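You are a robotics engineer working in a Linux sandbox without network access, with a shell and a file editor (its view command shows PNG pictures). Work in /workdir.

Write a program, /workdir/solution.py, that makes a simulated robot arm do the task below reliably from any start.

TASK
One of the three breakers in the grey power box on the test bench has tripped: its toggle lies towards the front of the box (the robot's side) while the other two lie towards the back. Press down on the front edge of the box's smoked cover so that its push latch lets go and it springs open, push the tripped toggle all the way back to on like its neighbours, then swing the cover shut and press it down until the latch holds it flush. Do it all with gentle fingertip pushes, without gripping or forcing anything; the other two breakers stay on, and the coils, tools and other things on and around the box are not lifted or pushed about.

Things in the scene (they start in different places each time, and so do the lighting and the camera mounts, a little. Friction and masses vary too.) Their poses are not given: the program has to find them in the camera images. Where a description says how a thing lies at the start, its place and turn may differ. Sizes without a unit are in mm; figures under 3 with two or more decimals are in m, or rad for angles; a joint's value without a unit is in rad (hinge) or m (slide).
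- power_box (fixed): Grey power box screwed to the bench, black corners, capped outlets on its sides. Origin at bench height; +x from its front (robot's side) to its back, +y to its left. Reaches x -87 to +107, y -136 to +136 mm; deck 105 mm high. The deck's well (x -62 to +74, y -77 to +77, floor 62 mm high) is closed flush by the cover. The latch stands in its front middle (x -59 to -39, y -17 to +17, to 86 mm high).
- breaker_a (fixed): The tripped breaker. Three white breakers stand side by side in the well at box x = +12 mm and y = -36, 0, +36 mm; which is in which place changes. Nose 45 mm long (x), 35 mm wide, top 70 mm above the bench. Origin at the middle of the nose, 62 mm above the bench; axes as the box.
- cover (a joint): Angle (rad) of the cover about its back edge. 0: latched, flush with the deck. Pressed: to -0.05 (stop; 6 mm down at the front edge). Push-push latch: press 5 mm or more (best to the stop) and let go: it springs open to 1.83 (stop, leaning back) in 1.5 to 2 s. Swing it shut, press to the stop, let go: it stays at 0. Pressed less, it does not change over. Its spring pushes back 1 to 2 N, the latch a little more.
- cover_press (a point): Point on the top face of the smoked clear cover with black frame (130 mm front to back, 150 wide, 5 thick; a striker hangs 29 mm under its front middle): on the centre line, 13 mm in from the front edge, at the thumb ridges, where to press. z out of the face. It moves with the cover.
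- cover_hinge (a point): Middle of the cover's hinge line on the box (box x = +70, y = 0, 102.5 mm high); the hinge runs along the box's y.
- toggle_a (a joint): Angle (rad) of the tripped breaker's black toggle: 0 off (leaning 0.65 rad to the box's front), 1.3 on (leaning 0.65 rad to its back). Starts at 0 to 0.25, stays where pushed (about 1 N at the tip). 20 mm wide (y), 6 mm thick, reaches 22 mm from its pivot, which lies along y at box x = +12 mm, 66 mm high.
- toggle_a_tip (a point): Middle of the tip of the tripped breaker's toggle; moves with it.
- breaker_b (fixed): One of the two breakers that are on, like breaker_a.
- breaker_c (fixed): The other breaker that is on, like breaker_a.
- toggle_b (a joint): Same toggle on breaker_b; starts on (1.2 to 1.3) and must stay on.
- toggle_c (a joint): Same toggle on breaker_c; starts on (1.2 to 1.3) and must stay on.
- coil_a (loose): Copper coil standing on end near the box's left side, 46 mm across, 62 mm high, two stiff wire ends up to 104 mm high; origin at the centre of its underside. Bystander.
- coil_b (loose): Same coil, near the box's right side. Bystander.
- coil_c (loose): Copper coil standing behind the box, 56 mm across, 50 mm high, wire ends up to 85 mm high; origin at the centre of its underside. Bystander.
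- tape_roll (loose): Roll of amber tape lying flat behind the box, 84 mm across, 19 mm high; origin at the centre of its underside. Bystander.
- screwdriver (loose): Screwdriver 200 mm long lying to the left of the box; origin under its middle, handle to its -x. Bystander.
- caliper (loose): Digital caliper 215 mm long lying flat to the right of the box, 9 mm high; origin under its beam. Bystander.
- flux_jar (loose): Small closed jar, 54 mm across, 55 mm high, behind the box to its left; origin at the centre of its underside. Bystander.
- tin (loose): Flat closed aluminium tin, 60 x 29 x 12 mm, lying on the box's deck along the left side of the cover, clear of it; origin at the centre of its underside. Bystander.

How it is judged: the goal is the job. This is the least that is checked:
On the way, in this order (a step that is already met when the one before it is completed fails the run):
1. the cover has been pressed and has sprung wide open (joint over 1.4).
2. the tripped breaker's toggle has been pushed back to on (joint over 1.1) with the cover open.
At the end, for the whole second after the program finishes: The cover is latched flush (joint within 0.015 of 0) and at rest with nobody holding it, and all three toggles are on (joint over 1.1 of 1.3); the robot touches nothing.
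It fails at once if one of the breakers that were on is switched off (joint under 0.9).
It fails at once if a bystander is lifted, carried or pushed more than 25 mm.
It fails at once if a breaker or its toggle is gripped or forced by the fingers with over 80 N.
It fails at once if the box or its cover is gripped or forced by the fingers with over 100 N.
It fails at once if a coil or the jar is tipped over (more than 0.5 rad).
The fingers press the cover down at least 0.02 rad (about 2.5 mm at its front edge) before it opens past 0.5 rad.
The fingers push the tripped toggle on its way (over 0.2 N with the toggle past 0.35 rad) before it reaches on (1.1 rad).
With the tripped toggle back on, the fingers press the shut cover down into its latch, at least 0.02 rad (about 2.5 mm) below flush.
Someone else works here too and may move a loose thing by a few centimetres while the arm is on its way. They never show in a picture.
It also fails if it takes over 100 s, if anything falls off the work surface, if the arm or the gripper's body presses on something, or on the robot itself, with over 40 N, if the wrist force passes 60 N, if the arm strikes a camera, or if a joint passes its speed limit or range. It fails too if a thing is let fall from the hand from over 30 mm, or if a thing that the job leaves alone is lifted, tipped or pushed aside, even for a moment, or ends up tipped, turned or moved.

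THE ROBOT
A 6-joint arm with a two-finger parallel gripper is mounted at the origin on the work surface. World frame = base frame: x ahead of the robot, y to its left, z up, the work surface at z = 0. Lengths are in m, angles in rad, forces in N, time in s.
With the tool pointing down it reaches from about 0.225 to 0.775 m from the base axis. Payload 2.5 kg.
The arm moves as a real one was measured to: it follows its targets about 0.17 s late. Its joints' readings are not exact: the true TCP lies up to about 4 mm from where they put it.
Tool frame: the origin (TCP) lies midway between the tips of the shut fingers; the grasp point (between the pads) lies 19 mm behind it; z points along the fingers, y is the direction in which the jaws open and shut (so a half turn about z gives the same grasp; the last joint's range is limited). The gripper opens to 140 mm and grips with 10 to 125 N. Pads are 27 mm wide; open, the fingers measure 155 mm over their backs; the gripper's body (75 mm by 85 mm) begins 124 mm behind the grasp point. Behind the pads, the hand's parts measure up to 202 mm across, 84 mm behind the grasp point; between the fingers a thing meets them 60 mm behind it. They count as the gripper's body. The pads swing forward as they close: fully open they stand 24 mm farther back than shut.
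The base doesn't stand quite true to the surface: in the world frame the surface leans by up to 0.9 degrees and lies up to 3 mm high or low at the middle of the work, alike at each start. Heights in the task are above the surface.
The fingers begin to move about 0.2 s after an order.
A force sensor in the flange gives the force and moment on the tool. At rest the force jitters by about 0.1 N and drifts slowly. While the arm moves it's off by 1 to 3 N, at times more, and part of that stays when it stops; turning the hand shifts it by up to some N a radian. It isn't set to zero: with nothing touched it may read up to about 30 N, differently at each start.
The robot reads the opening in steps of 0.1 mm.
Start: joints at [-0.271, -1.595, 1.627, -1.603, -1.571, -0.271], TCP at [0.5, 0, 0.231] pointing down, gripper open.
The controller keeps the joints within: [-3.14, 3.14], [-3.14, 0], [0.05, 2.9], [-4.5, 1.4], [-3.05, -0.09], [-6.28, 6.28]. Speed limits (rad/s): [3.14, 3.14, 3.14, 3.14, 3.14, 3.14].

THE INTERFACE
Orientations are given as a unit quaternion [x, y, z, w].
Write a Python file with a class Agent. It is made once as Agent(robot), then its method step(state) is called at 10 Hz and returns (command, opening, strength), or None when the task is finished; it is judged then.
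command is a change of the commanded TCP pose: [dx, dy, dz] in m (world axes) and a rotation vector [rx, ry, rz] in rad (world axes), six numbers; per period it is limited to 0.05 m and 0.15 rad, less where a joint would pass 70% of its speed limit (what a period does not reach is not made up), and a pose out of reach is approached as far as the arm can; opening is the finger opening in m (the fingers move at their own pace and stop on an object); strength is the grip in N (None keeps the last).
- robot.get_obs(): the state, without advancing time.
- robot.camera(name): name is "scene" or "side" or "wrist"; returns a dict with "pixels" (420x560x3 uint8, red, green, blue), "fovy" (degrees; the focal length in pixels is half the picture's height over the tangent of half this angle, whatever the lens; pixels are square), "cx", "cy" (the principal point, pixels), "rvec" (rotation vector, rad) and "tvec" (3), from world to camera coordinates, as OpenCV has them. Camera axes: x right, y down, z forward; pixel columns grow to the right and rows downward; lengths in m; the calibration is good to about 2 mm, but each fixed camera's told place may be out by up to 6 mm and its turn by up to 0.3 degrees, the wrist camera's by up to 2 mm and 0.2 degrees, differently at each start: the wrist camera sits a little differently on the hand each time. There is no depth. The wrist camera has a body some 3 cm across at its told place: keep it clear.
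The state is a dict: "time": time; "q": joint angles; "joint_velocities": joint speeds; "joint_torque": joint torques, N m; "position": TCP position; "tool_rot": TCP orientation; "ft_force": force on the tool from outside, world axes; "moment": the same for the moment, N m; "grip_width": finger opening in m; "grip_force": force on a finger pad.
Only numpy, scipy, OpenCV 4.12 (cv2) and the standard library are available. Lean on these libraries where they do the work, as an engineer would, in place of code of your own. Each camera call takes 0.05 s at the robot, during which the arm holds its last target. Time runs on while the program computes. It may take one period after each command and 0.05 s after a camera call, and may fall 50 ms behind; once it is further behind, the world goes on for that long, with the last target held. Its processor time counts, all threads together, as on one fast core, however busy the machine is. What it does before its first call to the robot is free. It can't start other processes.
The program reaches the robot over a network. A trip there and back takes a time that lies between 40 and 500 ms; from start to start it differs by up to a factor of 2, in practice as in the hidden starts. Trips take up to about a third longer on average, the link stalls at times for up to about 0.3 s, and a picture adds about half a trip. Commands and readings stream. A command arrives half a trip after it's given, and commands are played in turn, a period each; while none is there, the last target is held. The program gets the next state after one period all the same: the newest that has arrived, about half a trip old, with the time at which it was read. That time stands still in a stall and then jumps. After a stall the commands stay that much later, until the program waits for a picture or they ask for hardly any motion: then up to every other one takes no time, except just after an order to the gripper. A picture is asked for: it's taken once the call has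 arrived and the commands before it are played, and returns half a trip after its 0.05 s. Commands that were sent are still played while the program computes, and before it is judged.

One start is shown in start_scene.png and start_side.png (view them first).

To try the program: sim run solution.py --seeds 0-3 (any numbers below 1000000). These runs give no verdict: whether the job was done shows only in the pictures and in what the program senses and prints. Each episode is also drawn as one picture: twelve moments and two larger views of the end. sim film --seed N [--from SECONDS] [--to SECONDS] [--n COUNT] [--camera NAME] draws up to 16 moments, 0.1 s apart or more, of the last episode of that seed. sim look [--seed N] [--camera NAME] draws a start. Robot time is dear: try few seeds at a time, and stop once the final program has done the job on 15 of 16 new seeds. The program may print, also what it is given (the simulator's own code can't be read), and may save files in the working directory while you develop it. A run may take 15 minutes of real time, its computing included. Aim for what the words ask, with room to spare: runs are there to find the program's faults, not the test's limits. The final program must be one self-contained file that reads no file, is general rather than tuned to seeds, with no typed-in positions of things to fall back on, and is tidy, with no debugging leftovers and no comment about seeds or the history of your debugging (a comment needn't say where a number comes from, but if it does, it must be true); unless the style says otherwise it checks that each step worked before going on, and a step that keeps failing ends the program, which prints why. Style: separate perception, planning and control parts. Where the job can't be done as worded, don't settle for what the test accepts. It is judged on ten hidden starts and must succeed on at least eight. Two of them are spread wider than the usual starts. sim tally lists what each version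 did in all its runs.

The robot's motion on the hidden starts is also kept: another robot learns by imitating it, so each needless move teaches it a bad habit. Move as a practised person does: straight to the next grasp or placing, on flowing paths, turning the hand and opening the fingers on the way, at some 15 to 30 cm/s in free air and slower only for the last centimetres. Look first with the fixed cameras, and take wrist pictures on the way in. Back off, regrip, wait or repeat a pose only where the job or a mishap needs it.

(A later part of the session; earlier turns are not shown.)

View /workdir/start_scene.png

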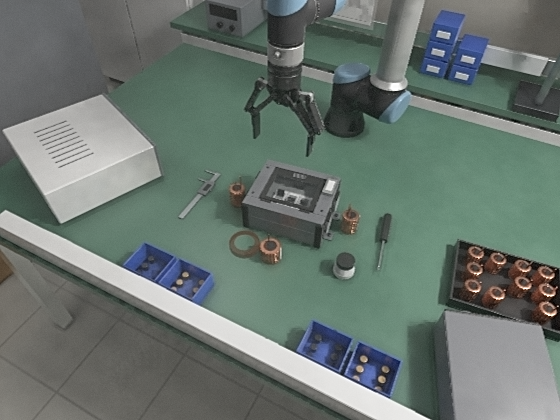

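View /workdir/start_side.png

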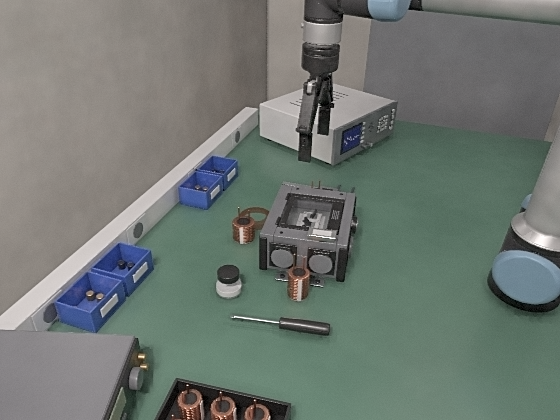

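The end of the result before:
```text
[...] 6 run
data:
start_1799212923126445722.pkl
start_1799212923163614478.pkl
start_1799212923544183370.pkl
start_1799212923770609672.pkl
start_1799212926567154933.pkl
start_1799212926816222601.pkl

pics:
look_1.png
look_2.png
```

```bash
cd /workdir; cat > v.py <<'E'
import pickle,glob,cv2,numpy as np
from scipy.spatial.transform import Rotation as R
fs=sorted(glob.glob('data/start_*'))
W=[];S=[];T=[]
for f in fs:
    d=pickle.load(open(f,'rb'))
    W.append(d['wrist']['pixels']);
    S.append(cv2.resize(d['scene']['pixels'][120:290,190:400],None,fx=2.7,fy=2.7,interpolation=cv2.INTER_CUBIC))
    T.append(cv2.resize(d['side']['pixels'][150:320,200:410],None,fx=2.7,fy=2.7,interpolation=cv2.INTER_CUBIC))
for n in ('scene','side','wrist'):
    r=R.from_rotvec(d[n]['rvec']).as_matrix(); print(n,-r.T@d[n]['tvec'],r)
for n,L in (('w',W),('s',S),('t',T)):
    cv2.imwrite('pics/%s.png'%n,np.vstack([np.hstack(L[:3]),np.hstack(L[3:6])])[:,:,::-1])
E
python3 v.py
```

View /workdir/pics/w.png

View /workdir/pics/s.png

View /workdir/pics/t.png

```text
scene [1.2410591  0.40209101 0.89447306] [[-0.42626435  0.90446019 -0.01582611]
 [ 0.65512405  0.29659564 -0.69486941]
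 [-0.62378777 -0.30656612 -0.71896177]]
side [0.26802741 0.95377192 0.69386108] [[-0.95759735 -0.28794279  0.0098114 ]
 [-0.15965059  0.50197861 -0.85001716]
 [ 0.2398312  -0.81554057 -0.52666362]]
wrist [ 0.57913637 -0.01100889  0.45520506] [[-3.08987403e-04 -9.99999919e-01 -2.58671998e-04]
 [-9.71704037e-01  2.39145580e-04  2.36201625e-01]
 [-2.36201544e-01  3.24335951e-04 -9.71704032e-01]]
```

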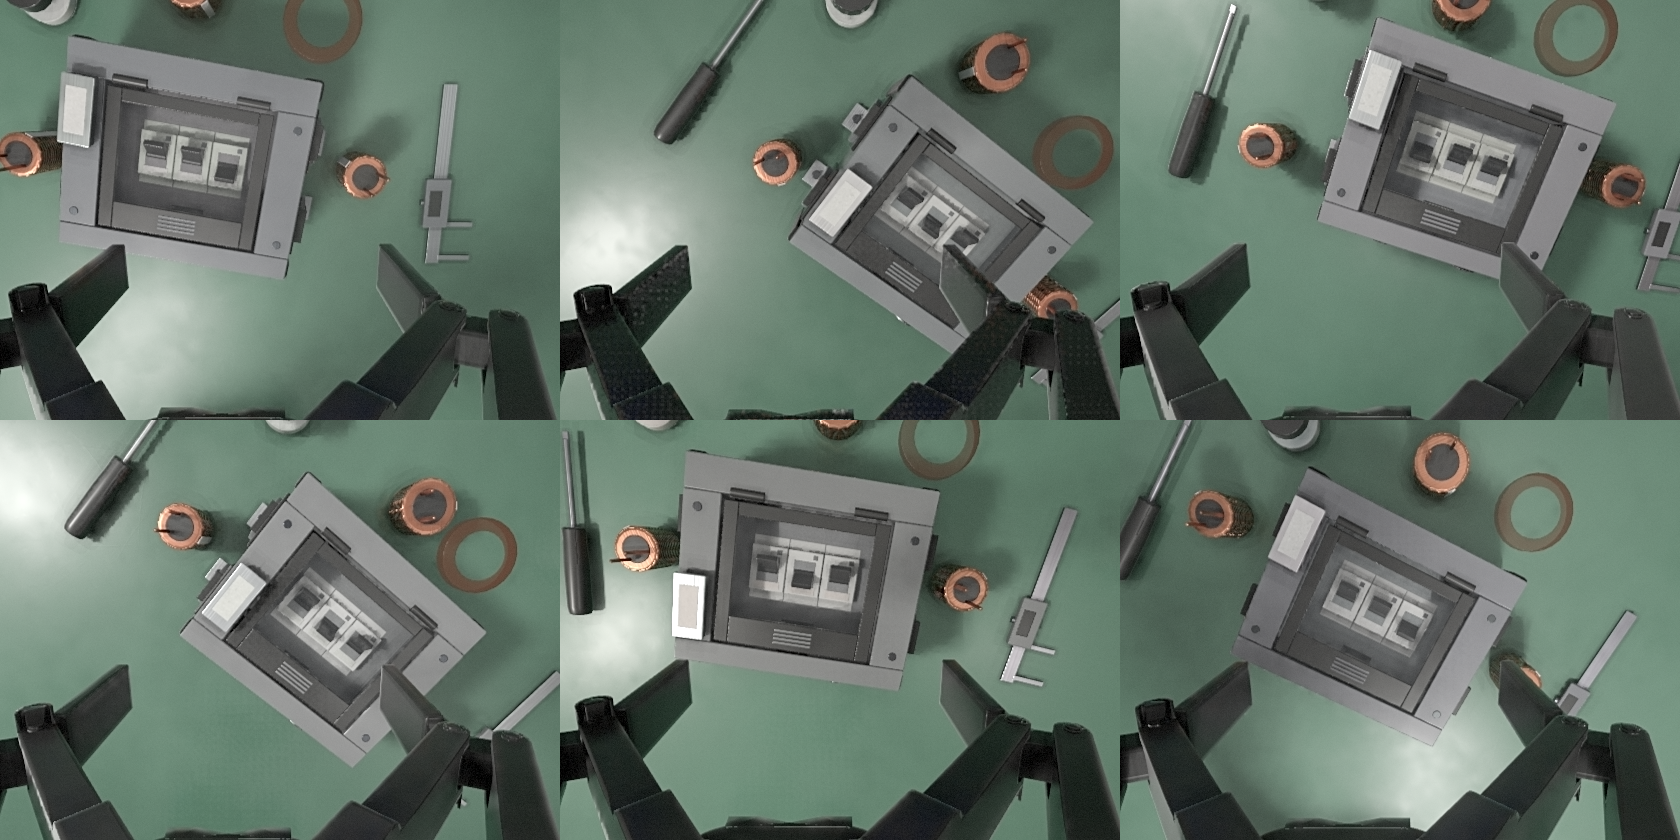

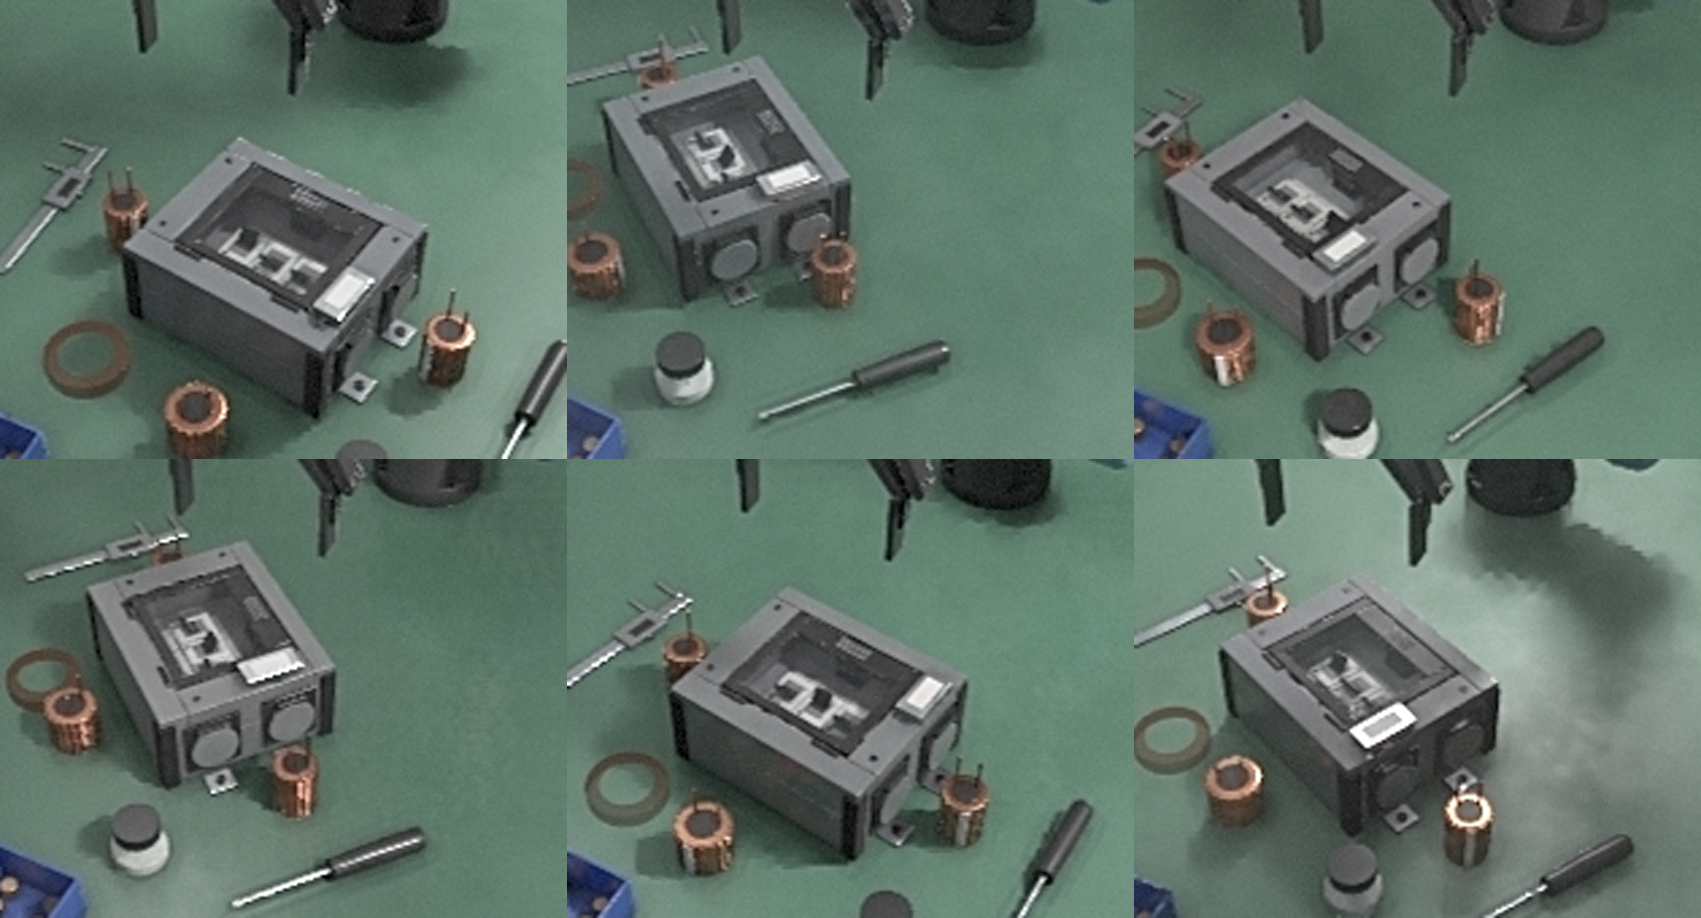

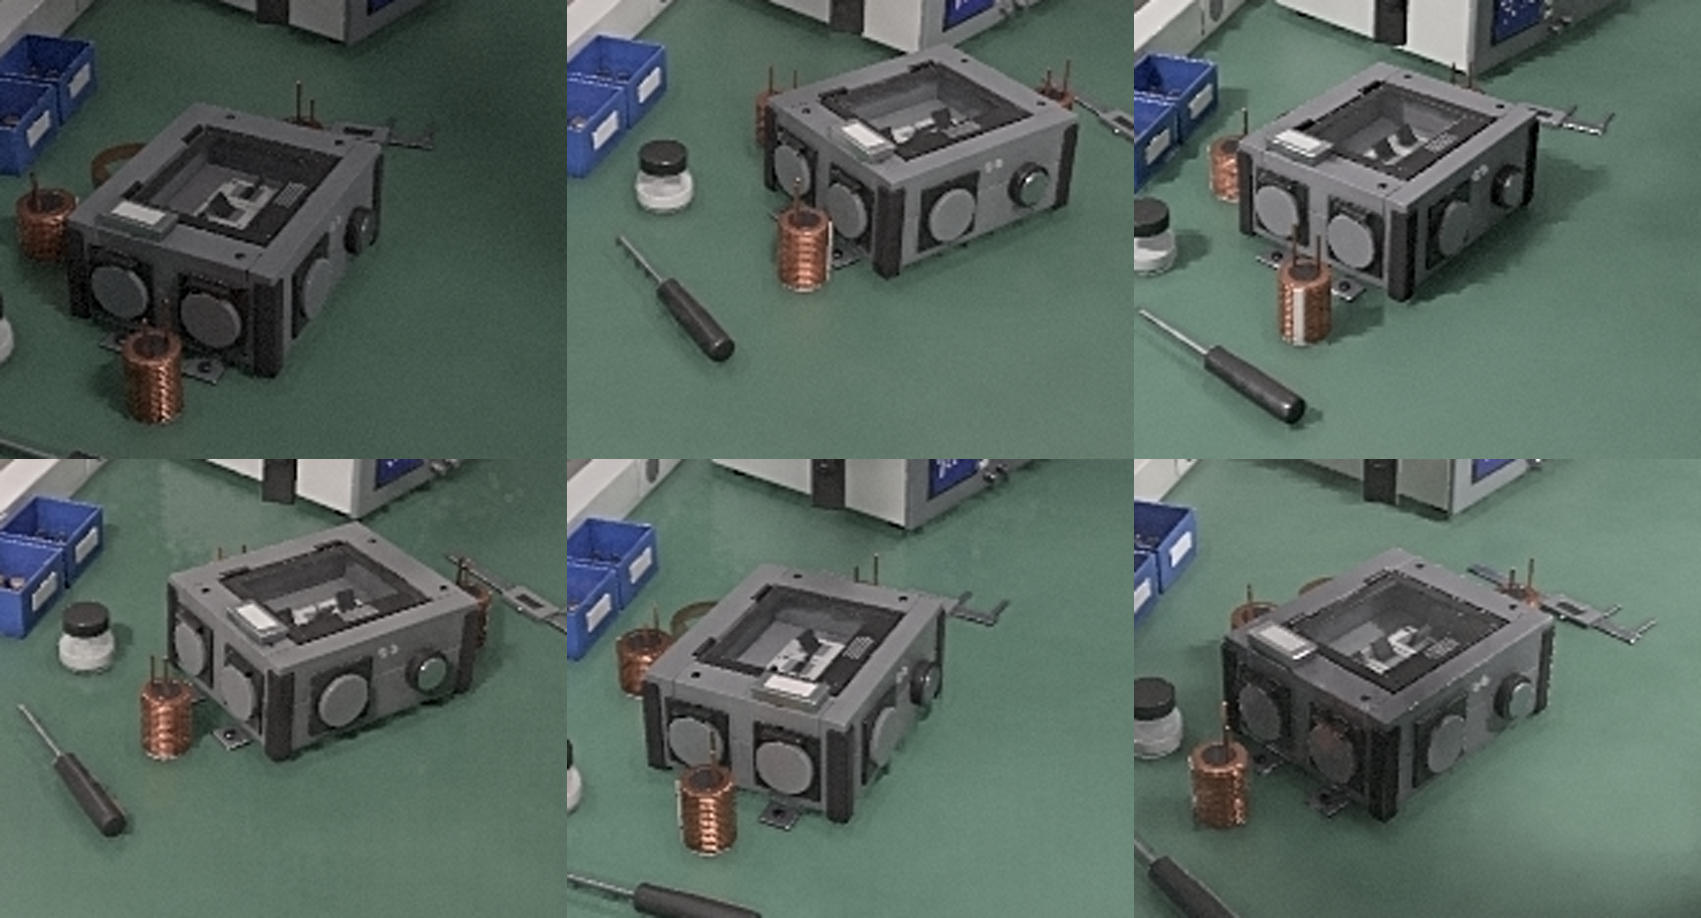

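```bash
cd /workdir; cat > u.py <<'E'
import pickle,glob,cv2,numpy as np
from scipy.spatial.transform import Rotation as R
def proj(c,P,k1=0):
    p=P@R.from_rotvec(c['rvec']).as_matrix().T+c['tvec']; n=p[...,:2]/p[...,2:]
    n=n*(1+k1*(n**2).sum(-1,keepdims=True))
    return n*210/np.tan(np.radians(c['fovy'])/2)+[c['cx'],c['cy']]
def ortho(c,x,y,yaw,z,half=.15,res=.0004,k1=0):
    g=np.arange(half,-half,-res); X,Y=np.meshgrid(g,g,indexing='ij')
    P=np.stack([x+X*np.cos(yaw)-Y*np.sin(yaw),y+X*np.sin(yaw)+Y*np.cos(yaw),z+0*X],-1)
    return cv2.remap(c['pixels'],proj(c,P,k1).astype('f4'),None,cv2.INTER_CUBIC)
E
cat > v.py <<'E'
from u import *
fs=sorted(glob.glob('data/start_*'))
rows=[]
for i in (0,4):
    d=pickle.load(open(fs[i],'rb'))
    rows.append(np.hstack([ortho(d[n],.56,0.03,0,.105,.2,.0006) for n in ('wrist','scene','side')]))
cv2.imwrite('pics/o.png',np.vstack(rows)[:,:,::-1])
d=pickle.load(open(fs[4],'rb'))
cv2.imwrite('pics/w.png',cv2.resize(d['wrist']['pixels'],None,fx=3,fy=3,interpolation=cv2.INTER_CUBIC)[:,:,::-1])
E
python3 v.py
```

View /workdir/pics/o.png

View /workdir/pics/w.png

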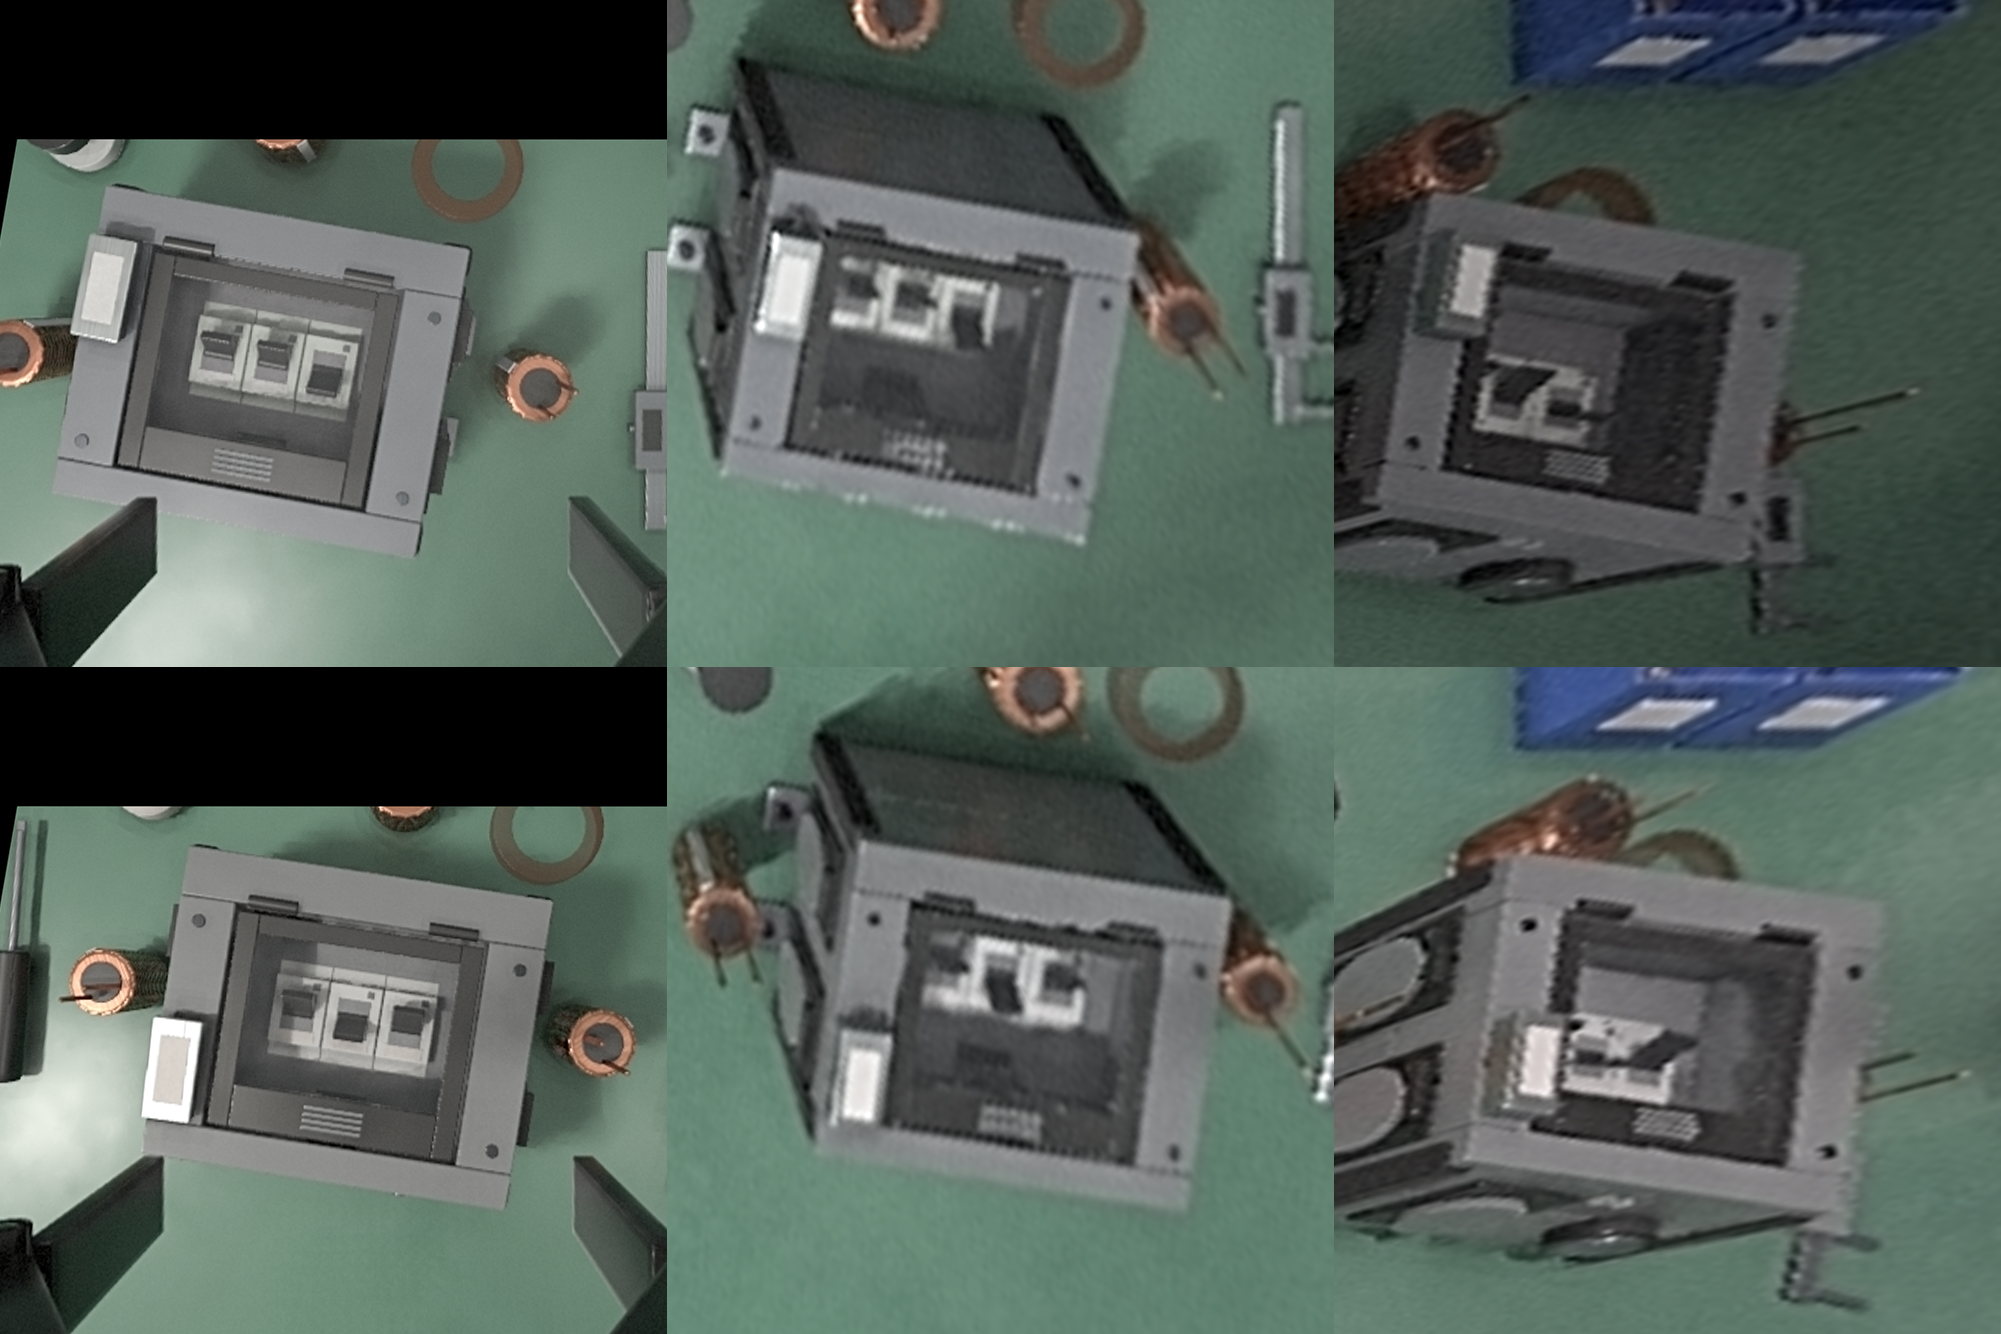

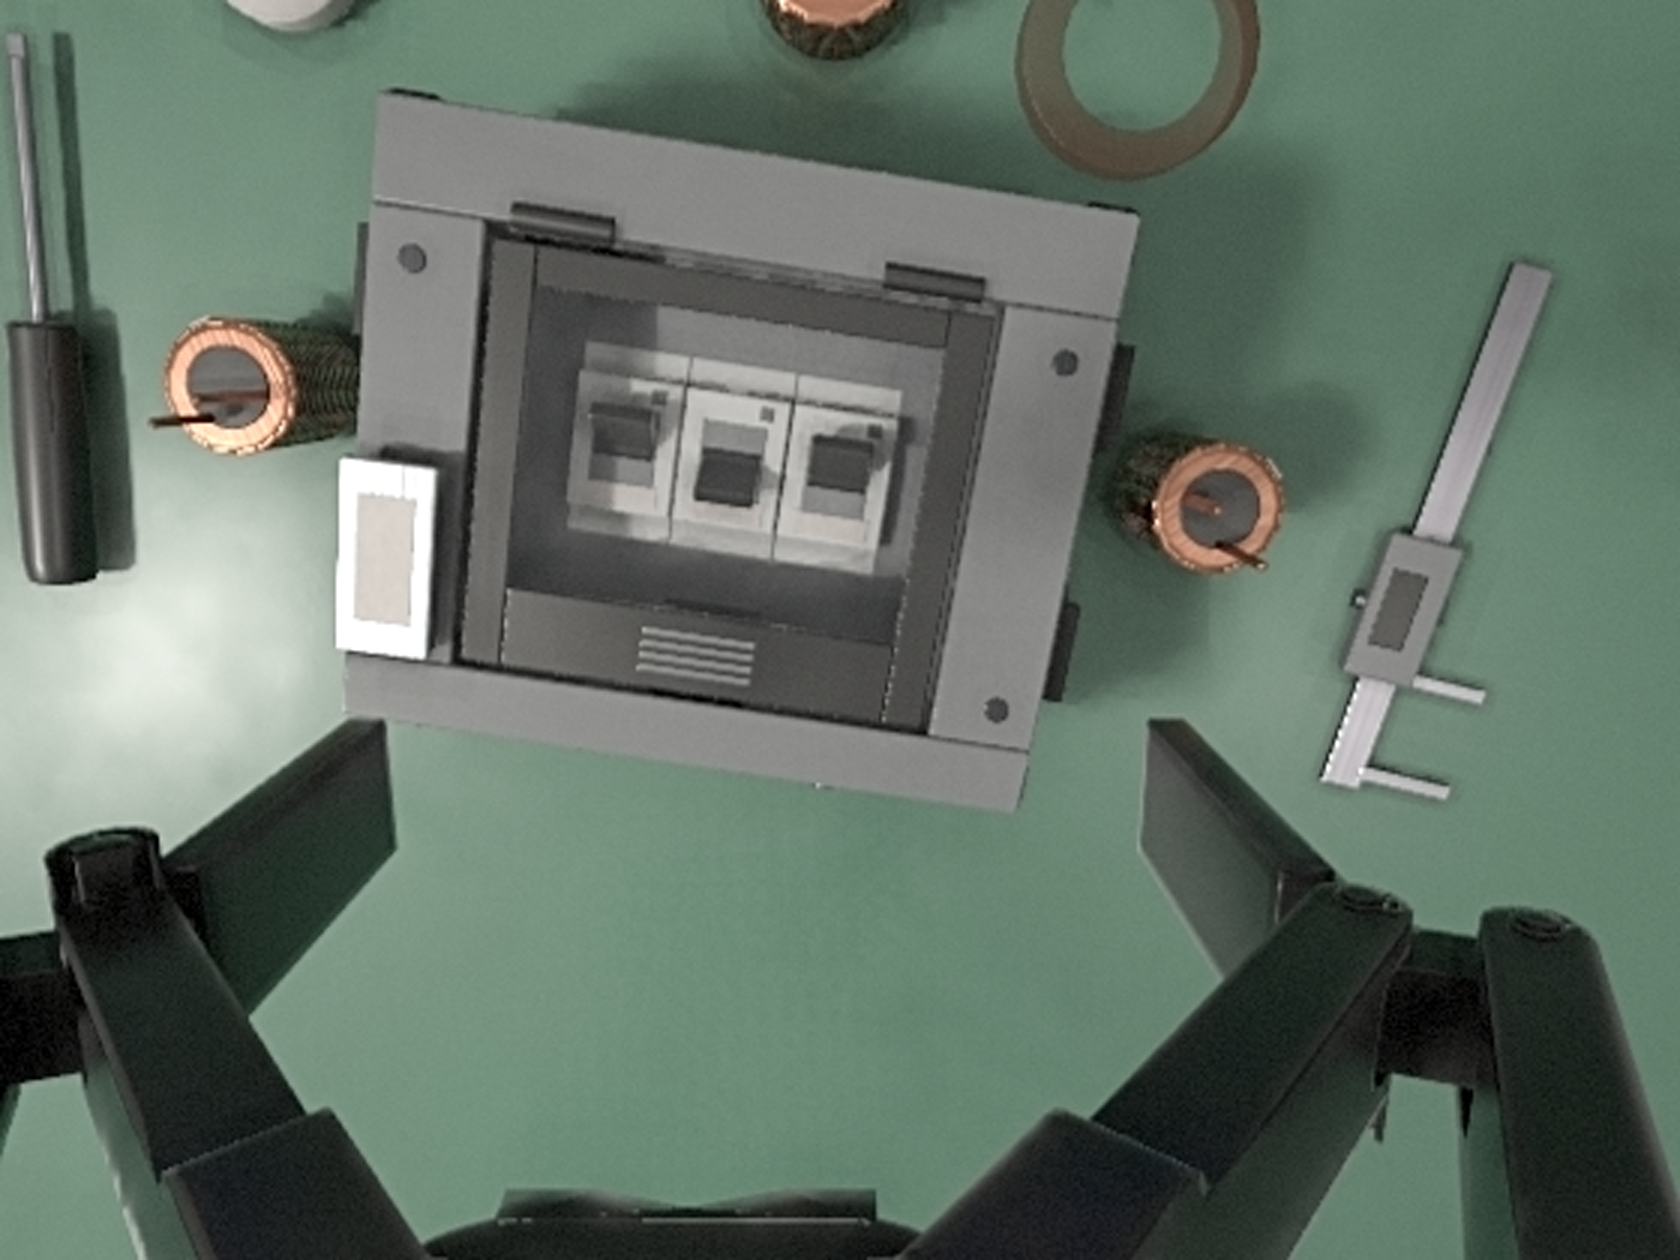

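```bash
cd /workdir; cat > per.py <<'E'
import numpy as np, cv2
from scipy.spatial.transform import Rotation as Rot
from scipy.ndimage import map_coordinates
from scipy.optimize import least_squares
MM=1e-3
DECK=(-80*MM,105*MM,110*MM); WELL=(-62*MM,74*MM,77*MM); DECK_Z=.105
K1={'wrist':0,'scene':0,'side':0}
class View:
    def __init__(s,name,c):
        s.name=name; s.rgb=c['pixels']; s.R=Rot.from_rotvec(c['rvec']).as_matrix(); s.t=np.array(c['tvec'])
        s.f=s.rgb.shape[0]/2/np.tan(np.radians(c['fovy'])/2); s.c=np.array([c['cx'],c['cy']]); s.k1=K1[name]
        s.log=np.log(cv2.GaussianBlur(s.rgb.astype('f4'),(0,0),.7)+12)
    def project(s,P):
        p=P@s.R.T+s.t; n=p[...,:2]/np.maximum(p[...,2:],1e-3)
        return n*(1+s.k1*np.minimum((n**2).sum(-1,keepdims=True),1))*s.f+s.c
    def sample(s,uv):
        return cv2.remap(s.log,uv.astype('f4'),None,cv2.INTER_LINEAR,borderMode=cv2.BORDER_REPLICATE)
def world(p,P):
    return P@Rot.from_euler('ZYX',p[3:]).as_matrix().T+p[:3]
def rect(r):
    x0,x1,y=r
    return np.array([[x0,-y],[x1,-y],[x1,y],[x0,y]])
def coarse(views):
    res=3*MM
    X,Y=np.meshgrid(np.arange(.15,.98,res),np.arange(-.5,.5,res))
    P=np.stack([X,Y,np.full_like(X,DECK_Z)],-1)
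    field=0
    def feats(img,signed):
        gx,gy=[cv2.Sobel(img,cv2.CV_32F,a,1-a)/8 for a in (1,0)]
        return gx,gy
    for v in views:
        im=v.sample(v.project(P)); lum=im.mean(-1); green=im[...,1]-(im[...,0]+im[...,2])/2
        ch=[]
        for img,sat in ((lum,.05),(green,.02)):
            gx,gy=feats(cv2.GaussianBlur(img,(0,0),.8),0); m=np.hypot(gx,gy)+sat
            ch+=[gx/m,gy/m]
        field=field+np.dstack(ch)
    field=cv2.GaussianBlur(field,(0,0),.8)
    n=55; best=[]
    for yaw in np.radians(np.arange(-84,85,3)):
        r=np.array([[np.cos(yaw),-np.sin(yaw)],[np.sin(yaw),np.cos(yaw)]])
        ch=[]
        for o in (WELL,DECK):
            t=np.full((2*n+1,)*2,255,'u1'); cv2.fillConvexPoly(t,np.round((rect(o)@r.T/res+n)*16).astype('i4'),0,cv2.LINE_AA,4)
            ch+=feats(t.astype('f4')/255,0)
        T=np.dstack(ch); s=cv2.matchTemplate(field,T,cv2.TM_CCORR)/np.hypot(T[...,::2],T[...,1::2]).sum()/len(views)
        _,m,_,(j,i)=cv2.minMaxLoc(s); best.append((m,X[i+n,j+n],Y[i+n,j+n],yaw))
    m,x,y,yaw=max(best)
    return np.array([x,y,0,yaw,0,0]),m
E
cat > v.py <<'E'
from u import *; from per import *; import time
fs=sorted(glob.glob('data/start_*'))
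rows=[]
for f in fs:
    d=pickle.load(open(f,'rb'))
    V=[View(n,d[n]) for n in ('wrist','scene','side')]
    t=time.process_time();p,m=coarse(V); print(p.round(3),m,time.process_time()-t, coarse(V[1:]), coarse(V[:1]))
    rows.append(ortho(d['wrist'],p[0],p[1],p[3],.105,.13,.0004))
cv2.imwrite('pics/o.png',np.vstack([np.hstack(rows[:3]),np.hstack(rows[3:])])[:,:,::-1])
E
python3 v.py
```

View /workdir/pics/o.png

```text
[ 0.528  0.076  0.    -0.157  0.     0.   ] 0.3584529161453247 0.4644092879999999 (array([ 0.534     ,  0.076     ,  0.        , -0.20943951,  0.        ,
        0.        ]), 0.31296655535697937) (array([ 0.525     ,  0.076     ,  0.        , -0.15707963,  0.        ,
        0.        ]), 0.5074820518493652)
[ 0.465 -0.104  0.    -0.628  0.     0.   ] 0.35562512278556824 0.49051602800000005 (array([ 0.459     , -0.107     ,  0.        , -0.62831853,  0.        ,
        0.        ]), 0.34007570147514343) (array([ 0.465     , -0.104     ,  0.        , -0.62831853,  0.        ,
        0.        ]), 0.4487621486186981)
[ 0.531 -0.071  0.    -0.314  0.     0.   ] 0.41724345088005066 0.4720862809999997 (array([ 0.534     , -0.074     ,  0.        , -0.31415927,  0.        ,
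        0.        ]), 0.41055092215538025) (array([ 0.528     , -0.068     ,  0.        , -0.31415927,  0.        ,
        0.        ]), 0.5674033164978027)
[ 0.486 -0.056  0.    -0.681  0.     0.   ] 0.41245853900909424 0.4754690029999997 (array([ 0.492     , -0.053     ,  0.        , -0.68067841,  0.        ,
        0.        ]), 0.4089392125606537) (array([ 0.483     , -0.056     ,  0.        , -0.68067841,  0.        ,
        0.        ]), 0.5372761487960815)
[ 0.534  0.025  0.    -0.157  0.     0.   ] 0.4387759268283844 0.45964154700000037 (array([ 0.534     ,  0.022     ,  0.        , -0.15707963,  0.        ,
        0.        ]), 0.39902010560035706) (array([ 0.534     ,  0.025     ,  0.        , -0.15707963,  0.        ,
        0.        ]), 0.5626561641693115)
[ 0.495  0.016  0.    -0.471  0.     0.   ] 0.3928559124469757 0.4812424849999992 (array([ 0.495    ,  0.019    ,  0.       , -0.4712389,  0.       ,
        0.       ]), 0.32521820068359375) (array([ 0.495    ,  0.013    ,  0.       , -0.4712389,  0.       ,
        0.       ]), 0.5571797490119934)
```

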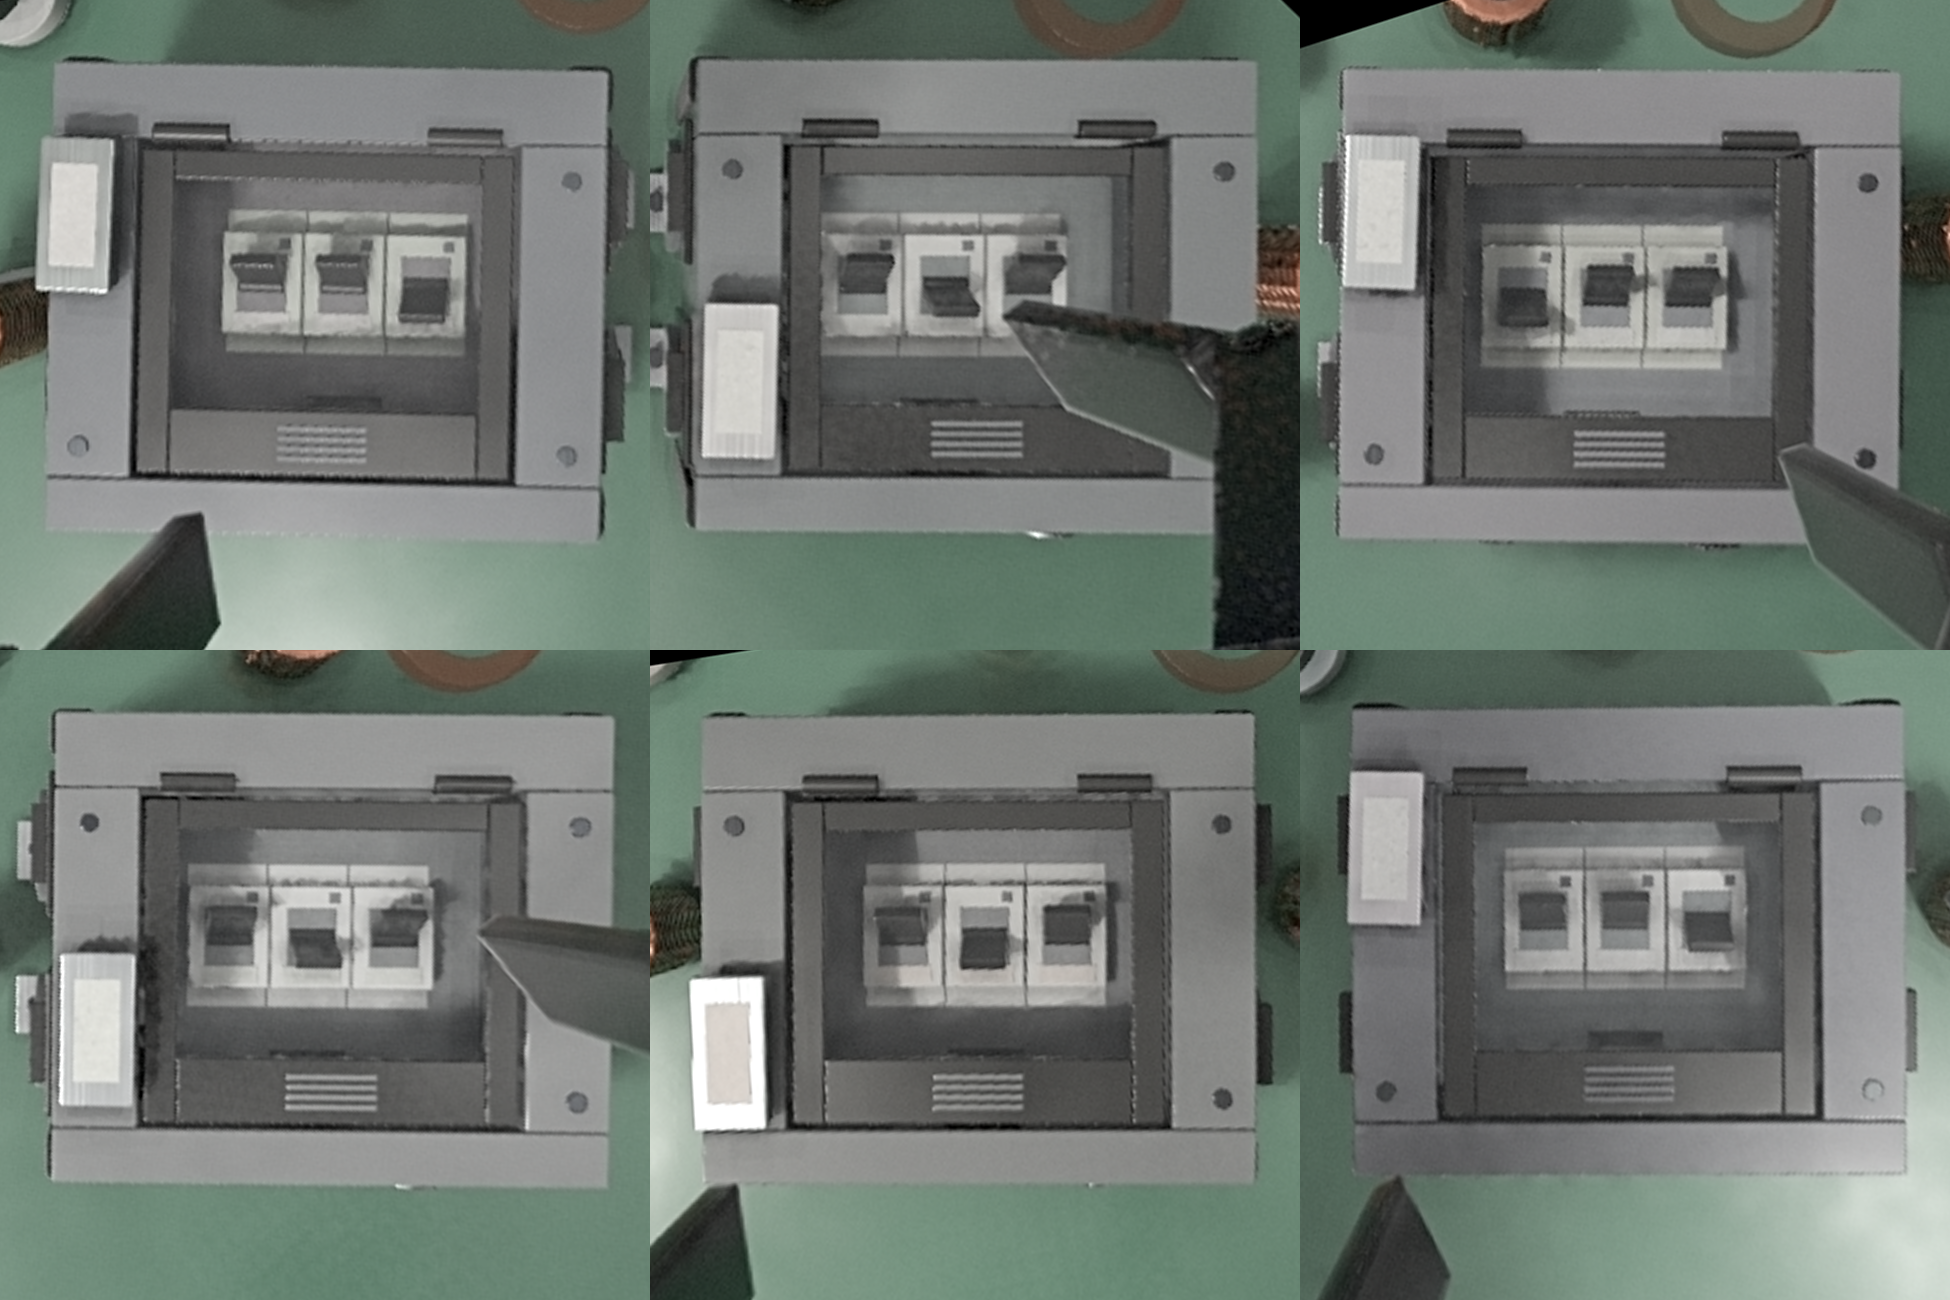

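```bash
cd /workdir; sed -i 's/DECK=(-80\*MM,105\*MM/DECK=(-83*MM,103*MM/' per.py
cat >> per.py <<'E'
def edge_model(step=4*MM):
    pts=[];nrm=[];kind=[]
    for r,sides,k in ((DECK,(0,1,2,3),0),(WELL,(0,2,3),4)):
        c=rect(r)
        for i in sides:
            a,b=c[i],c[(i+1)%4]; L=np.linalg.norm(b-a); d=(b-a)/L
            for s in np.arange(6*MM,L-6*MM,step):
                pts.append([*(a+d*s),DECK_Z]); nrm.append([d[1],-d[0],0]); kind.append(k+i)
    return np.array(pts),np.array(nrm),np.array(kind)
EP,EN,EK=edge_model()
def find_edges(v,p,reach):
    uv=v.project(world(p,EP)); tan=v.project(world(p,EP+np.cross([0,0,1],EN)*MM))-uv
    tan/=np.linalg.norm(tan,axis=1,keepdims=True)
    n=np.c_[tan[:,1],-tan[:,0]]; n*=np.sign(((v.project(world(p,EP+EN*MM))-uv)*n).sum(1))[:,None]
    s=np.arange(-reach-.5,reach+.51,.25)
    prof=np.mean([v.sample(uv[:,None]+n[:,None]*s[None,:,None]+tan[:,None]*a) for a in (-1.5,-.5,.5,1.5)],0)
    prof=np.exp(prof); prof/=prof.mean((1,2),keepdims=True)
    g=prof[:,4:]-prof[:,:-4]; s=s[2:-2]
    lum=g.mean(-1); green=g[...,1]-(g[...,0]+g[...,2])/2
    r=np.where(EK[:,None]>=4,lum,np.hypot(lum*.5,np.maximum(green,0)*2))
    i=r.argmax(1); ok=(i>0)&(i<len(s)-1); i=np.clip(i,1,len(s)-2); a=np.arange(len(i))
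    l,c,h=r[a,i-1],r[a,i],r[a,i+1]
    off=s[i]+.25*.5*(l-h)/np.minimum(l-2*c+h,-1e-9)
    ok&=(c>.04)&(uv>reach+2).all(1)&(uv<np.array([560,420])-reach-3).all(1)
    return ok,uv+n*off[:,None],n
def refine(views,p0,reaches=(6,3,2),sig=(.01,.01,.004,.1,.012,.012)):
    p=p0.copy()
    for reach in reaches:
        E=[find_edges(v,p,reach) for v in views]
        def res(q):
            return np.concatenate([((v.project(world(q,EP[ok]))-uv[ok])*n[ok]).sum(1) for v,(ok,uv,n) in zip(views,E)]+[.5*(q-p0)/sig])
        o=least_squares(res,p,loss='cauchy',f_scale=reach/6,x_scale=sig); p=o.x
    return p,(abs(o.fun[:-6])<.7).sum()/len(EP)/len(views),E
E
cat > v.py <<'E'
from u import *; from per import *; import time
np.set_printoptions(precision=2,suppress=True,linewidth=200)
fs=sorted(glob.glob('data/start_*'))
D=[]
for f in fs:
    d=pickle.load(open(f,'rb'))
    V=[View(n,d[n]) for n in ('wrist','scene','side')]
    p,m=coarse(V)
    for v in V:
        t=time.process_time();q,s,E=refine([v],p); print(v.name,q*1e3,round(s,2),round(time.process_time()-t,3))
        if v.name=='wrist': D.append((v,q,E[0]))
def res(x):
    out=[]
    for i,(v,q,(ok,uv,n)) in enumerate(D):
        v.k1=x[0]; P=EP+EN*x[1:9][EK][:,None]*MM
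        out.append(((v.project(world(x[9+6*i:15+6*i],P))-uv)*n).sum(1)[ok])
    return np.concatenate(out+[x[1:9]*.5])
o=least_squares(res,np.r_[np.zeros(9),np.concatenate([d[1] for d in D])],loss='cauchy',f_scale=.3)
print(o.x[:9].round(3).tolist(),o.x[9:].reshape(-1,6)*1e3,np.median(abs(o.fun)))
E
python3 v.py
```

```text
wrist [ 527.43   74.29    3.52 -175.18    3.55  -11.07] 0.83 0.018
scene [ 542.48   76.19    5.91 -179.29    0.79   -3.42] 0.93 0.016
side [ 522.36   84.56    4.68 -178.25    6.49  -14.37] 0.76 0.016
wrist [ 467.43 -104.43    5.28 -630.9    -1.94  -16.6 ] 0.78 0.022
scene [ 476.11 -100.41   18.88 -634.39   -1.14  -11.17] 0.88 0.018
side [ 462.46  -89.4     4.09 -630.43   -2.1   -11.63] 0.86 0.016
wrist [ 529.39  -67.86    4.68 -322.63    6.1    -8.85] 0.88 0.019
scene [ 541.67  -67.31    8.61 -330.23    1.13    0.17] 0.86 0.018
side [ 509.5   -74.18   -0.56 -285.9   111.95   18.86] 0.46 0.037
wrist [ 485.58  -58.19    4.19 -690.32   -3.61   -7.24] 0.92 0.018
scene [ 498.98  -49.59    7.91 -684.97   -5.67   -9.75] 0.88 0.015
side [ 493.13 -130.62  -49.32 -749.91   39.94  -54.12] 0.56 0.024
wrist [ 533.94   22.55    2.42 -151.6     2.67  -12.77] 0.9 0.018
scene [ 546.38   23.25   13.68 -147.78    1.56  -10.05] 0.86 0.018
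side [ 526.97   39.55    8.14 -148.45    2.95   -6.79] 0.79 0.021
wrist [ 497.86   11.84    2.15 -461.63   -6.11  -14.98] 0.86 0.016
scene [ 505.1    13.29   13.58 -457.46    0.67  -16.44] 0.86 0.017
side [ 492.13   32.01    7.11 -462.95    1.16   -3.95] 0.8 0.019
[-0.014, 0.057, 0.092, 0.048, 0.149, -0.237, -0.0, -0.268, -0.014] [[ 528.21   75.05    4.33 -176.73   -1.35   -2.92]
 [ 467.7  -105.36    5.97 -629.35   -8.27  -22.23]
 [ 530.04  -68.42    5.35 -321.76   -0.13  -13.61]
 [ 485.71  -58.75    4.57 -689.48   -7.29  -10.48]
 [ 534.79   22.9     3.14 -152.02   -3.98   -7.89]
 [ 498.7    11.75    2.75 -462.    -13.85  -13.89]] 0.12037471507641738
```

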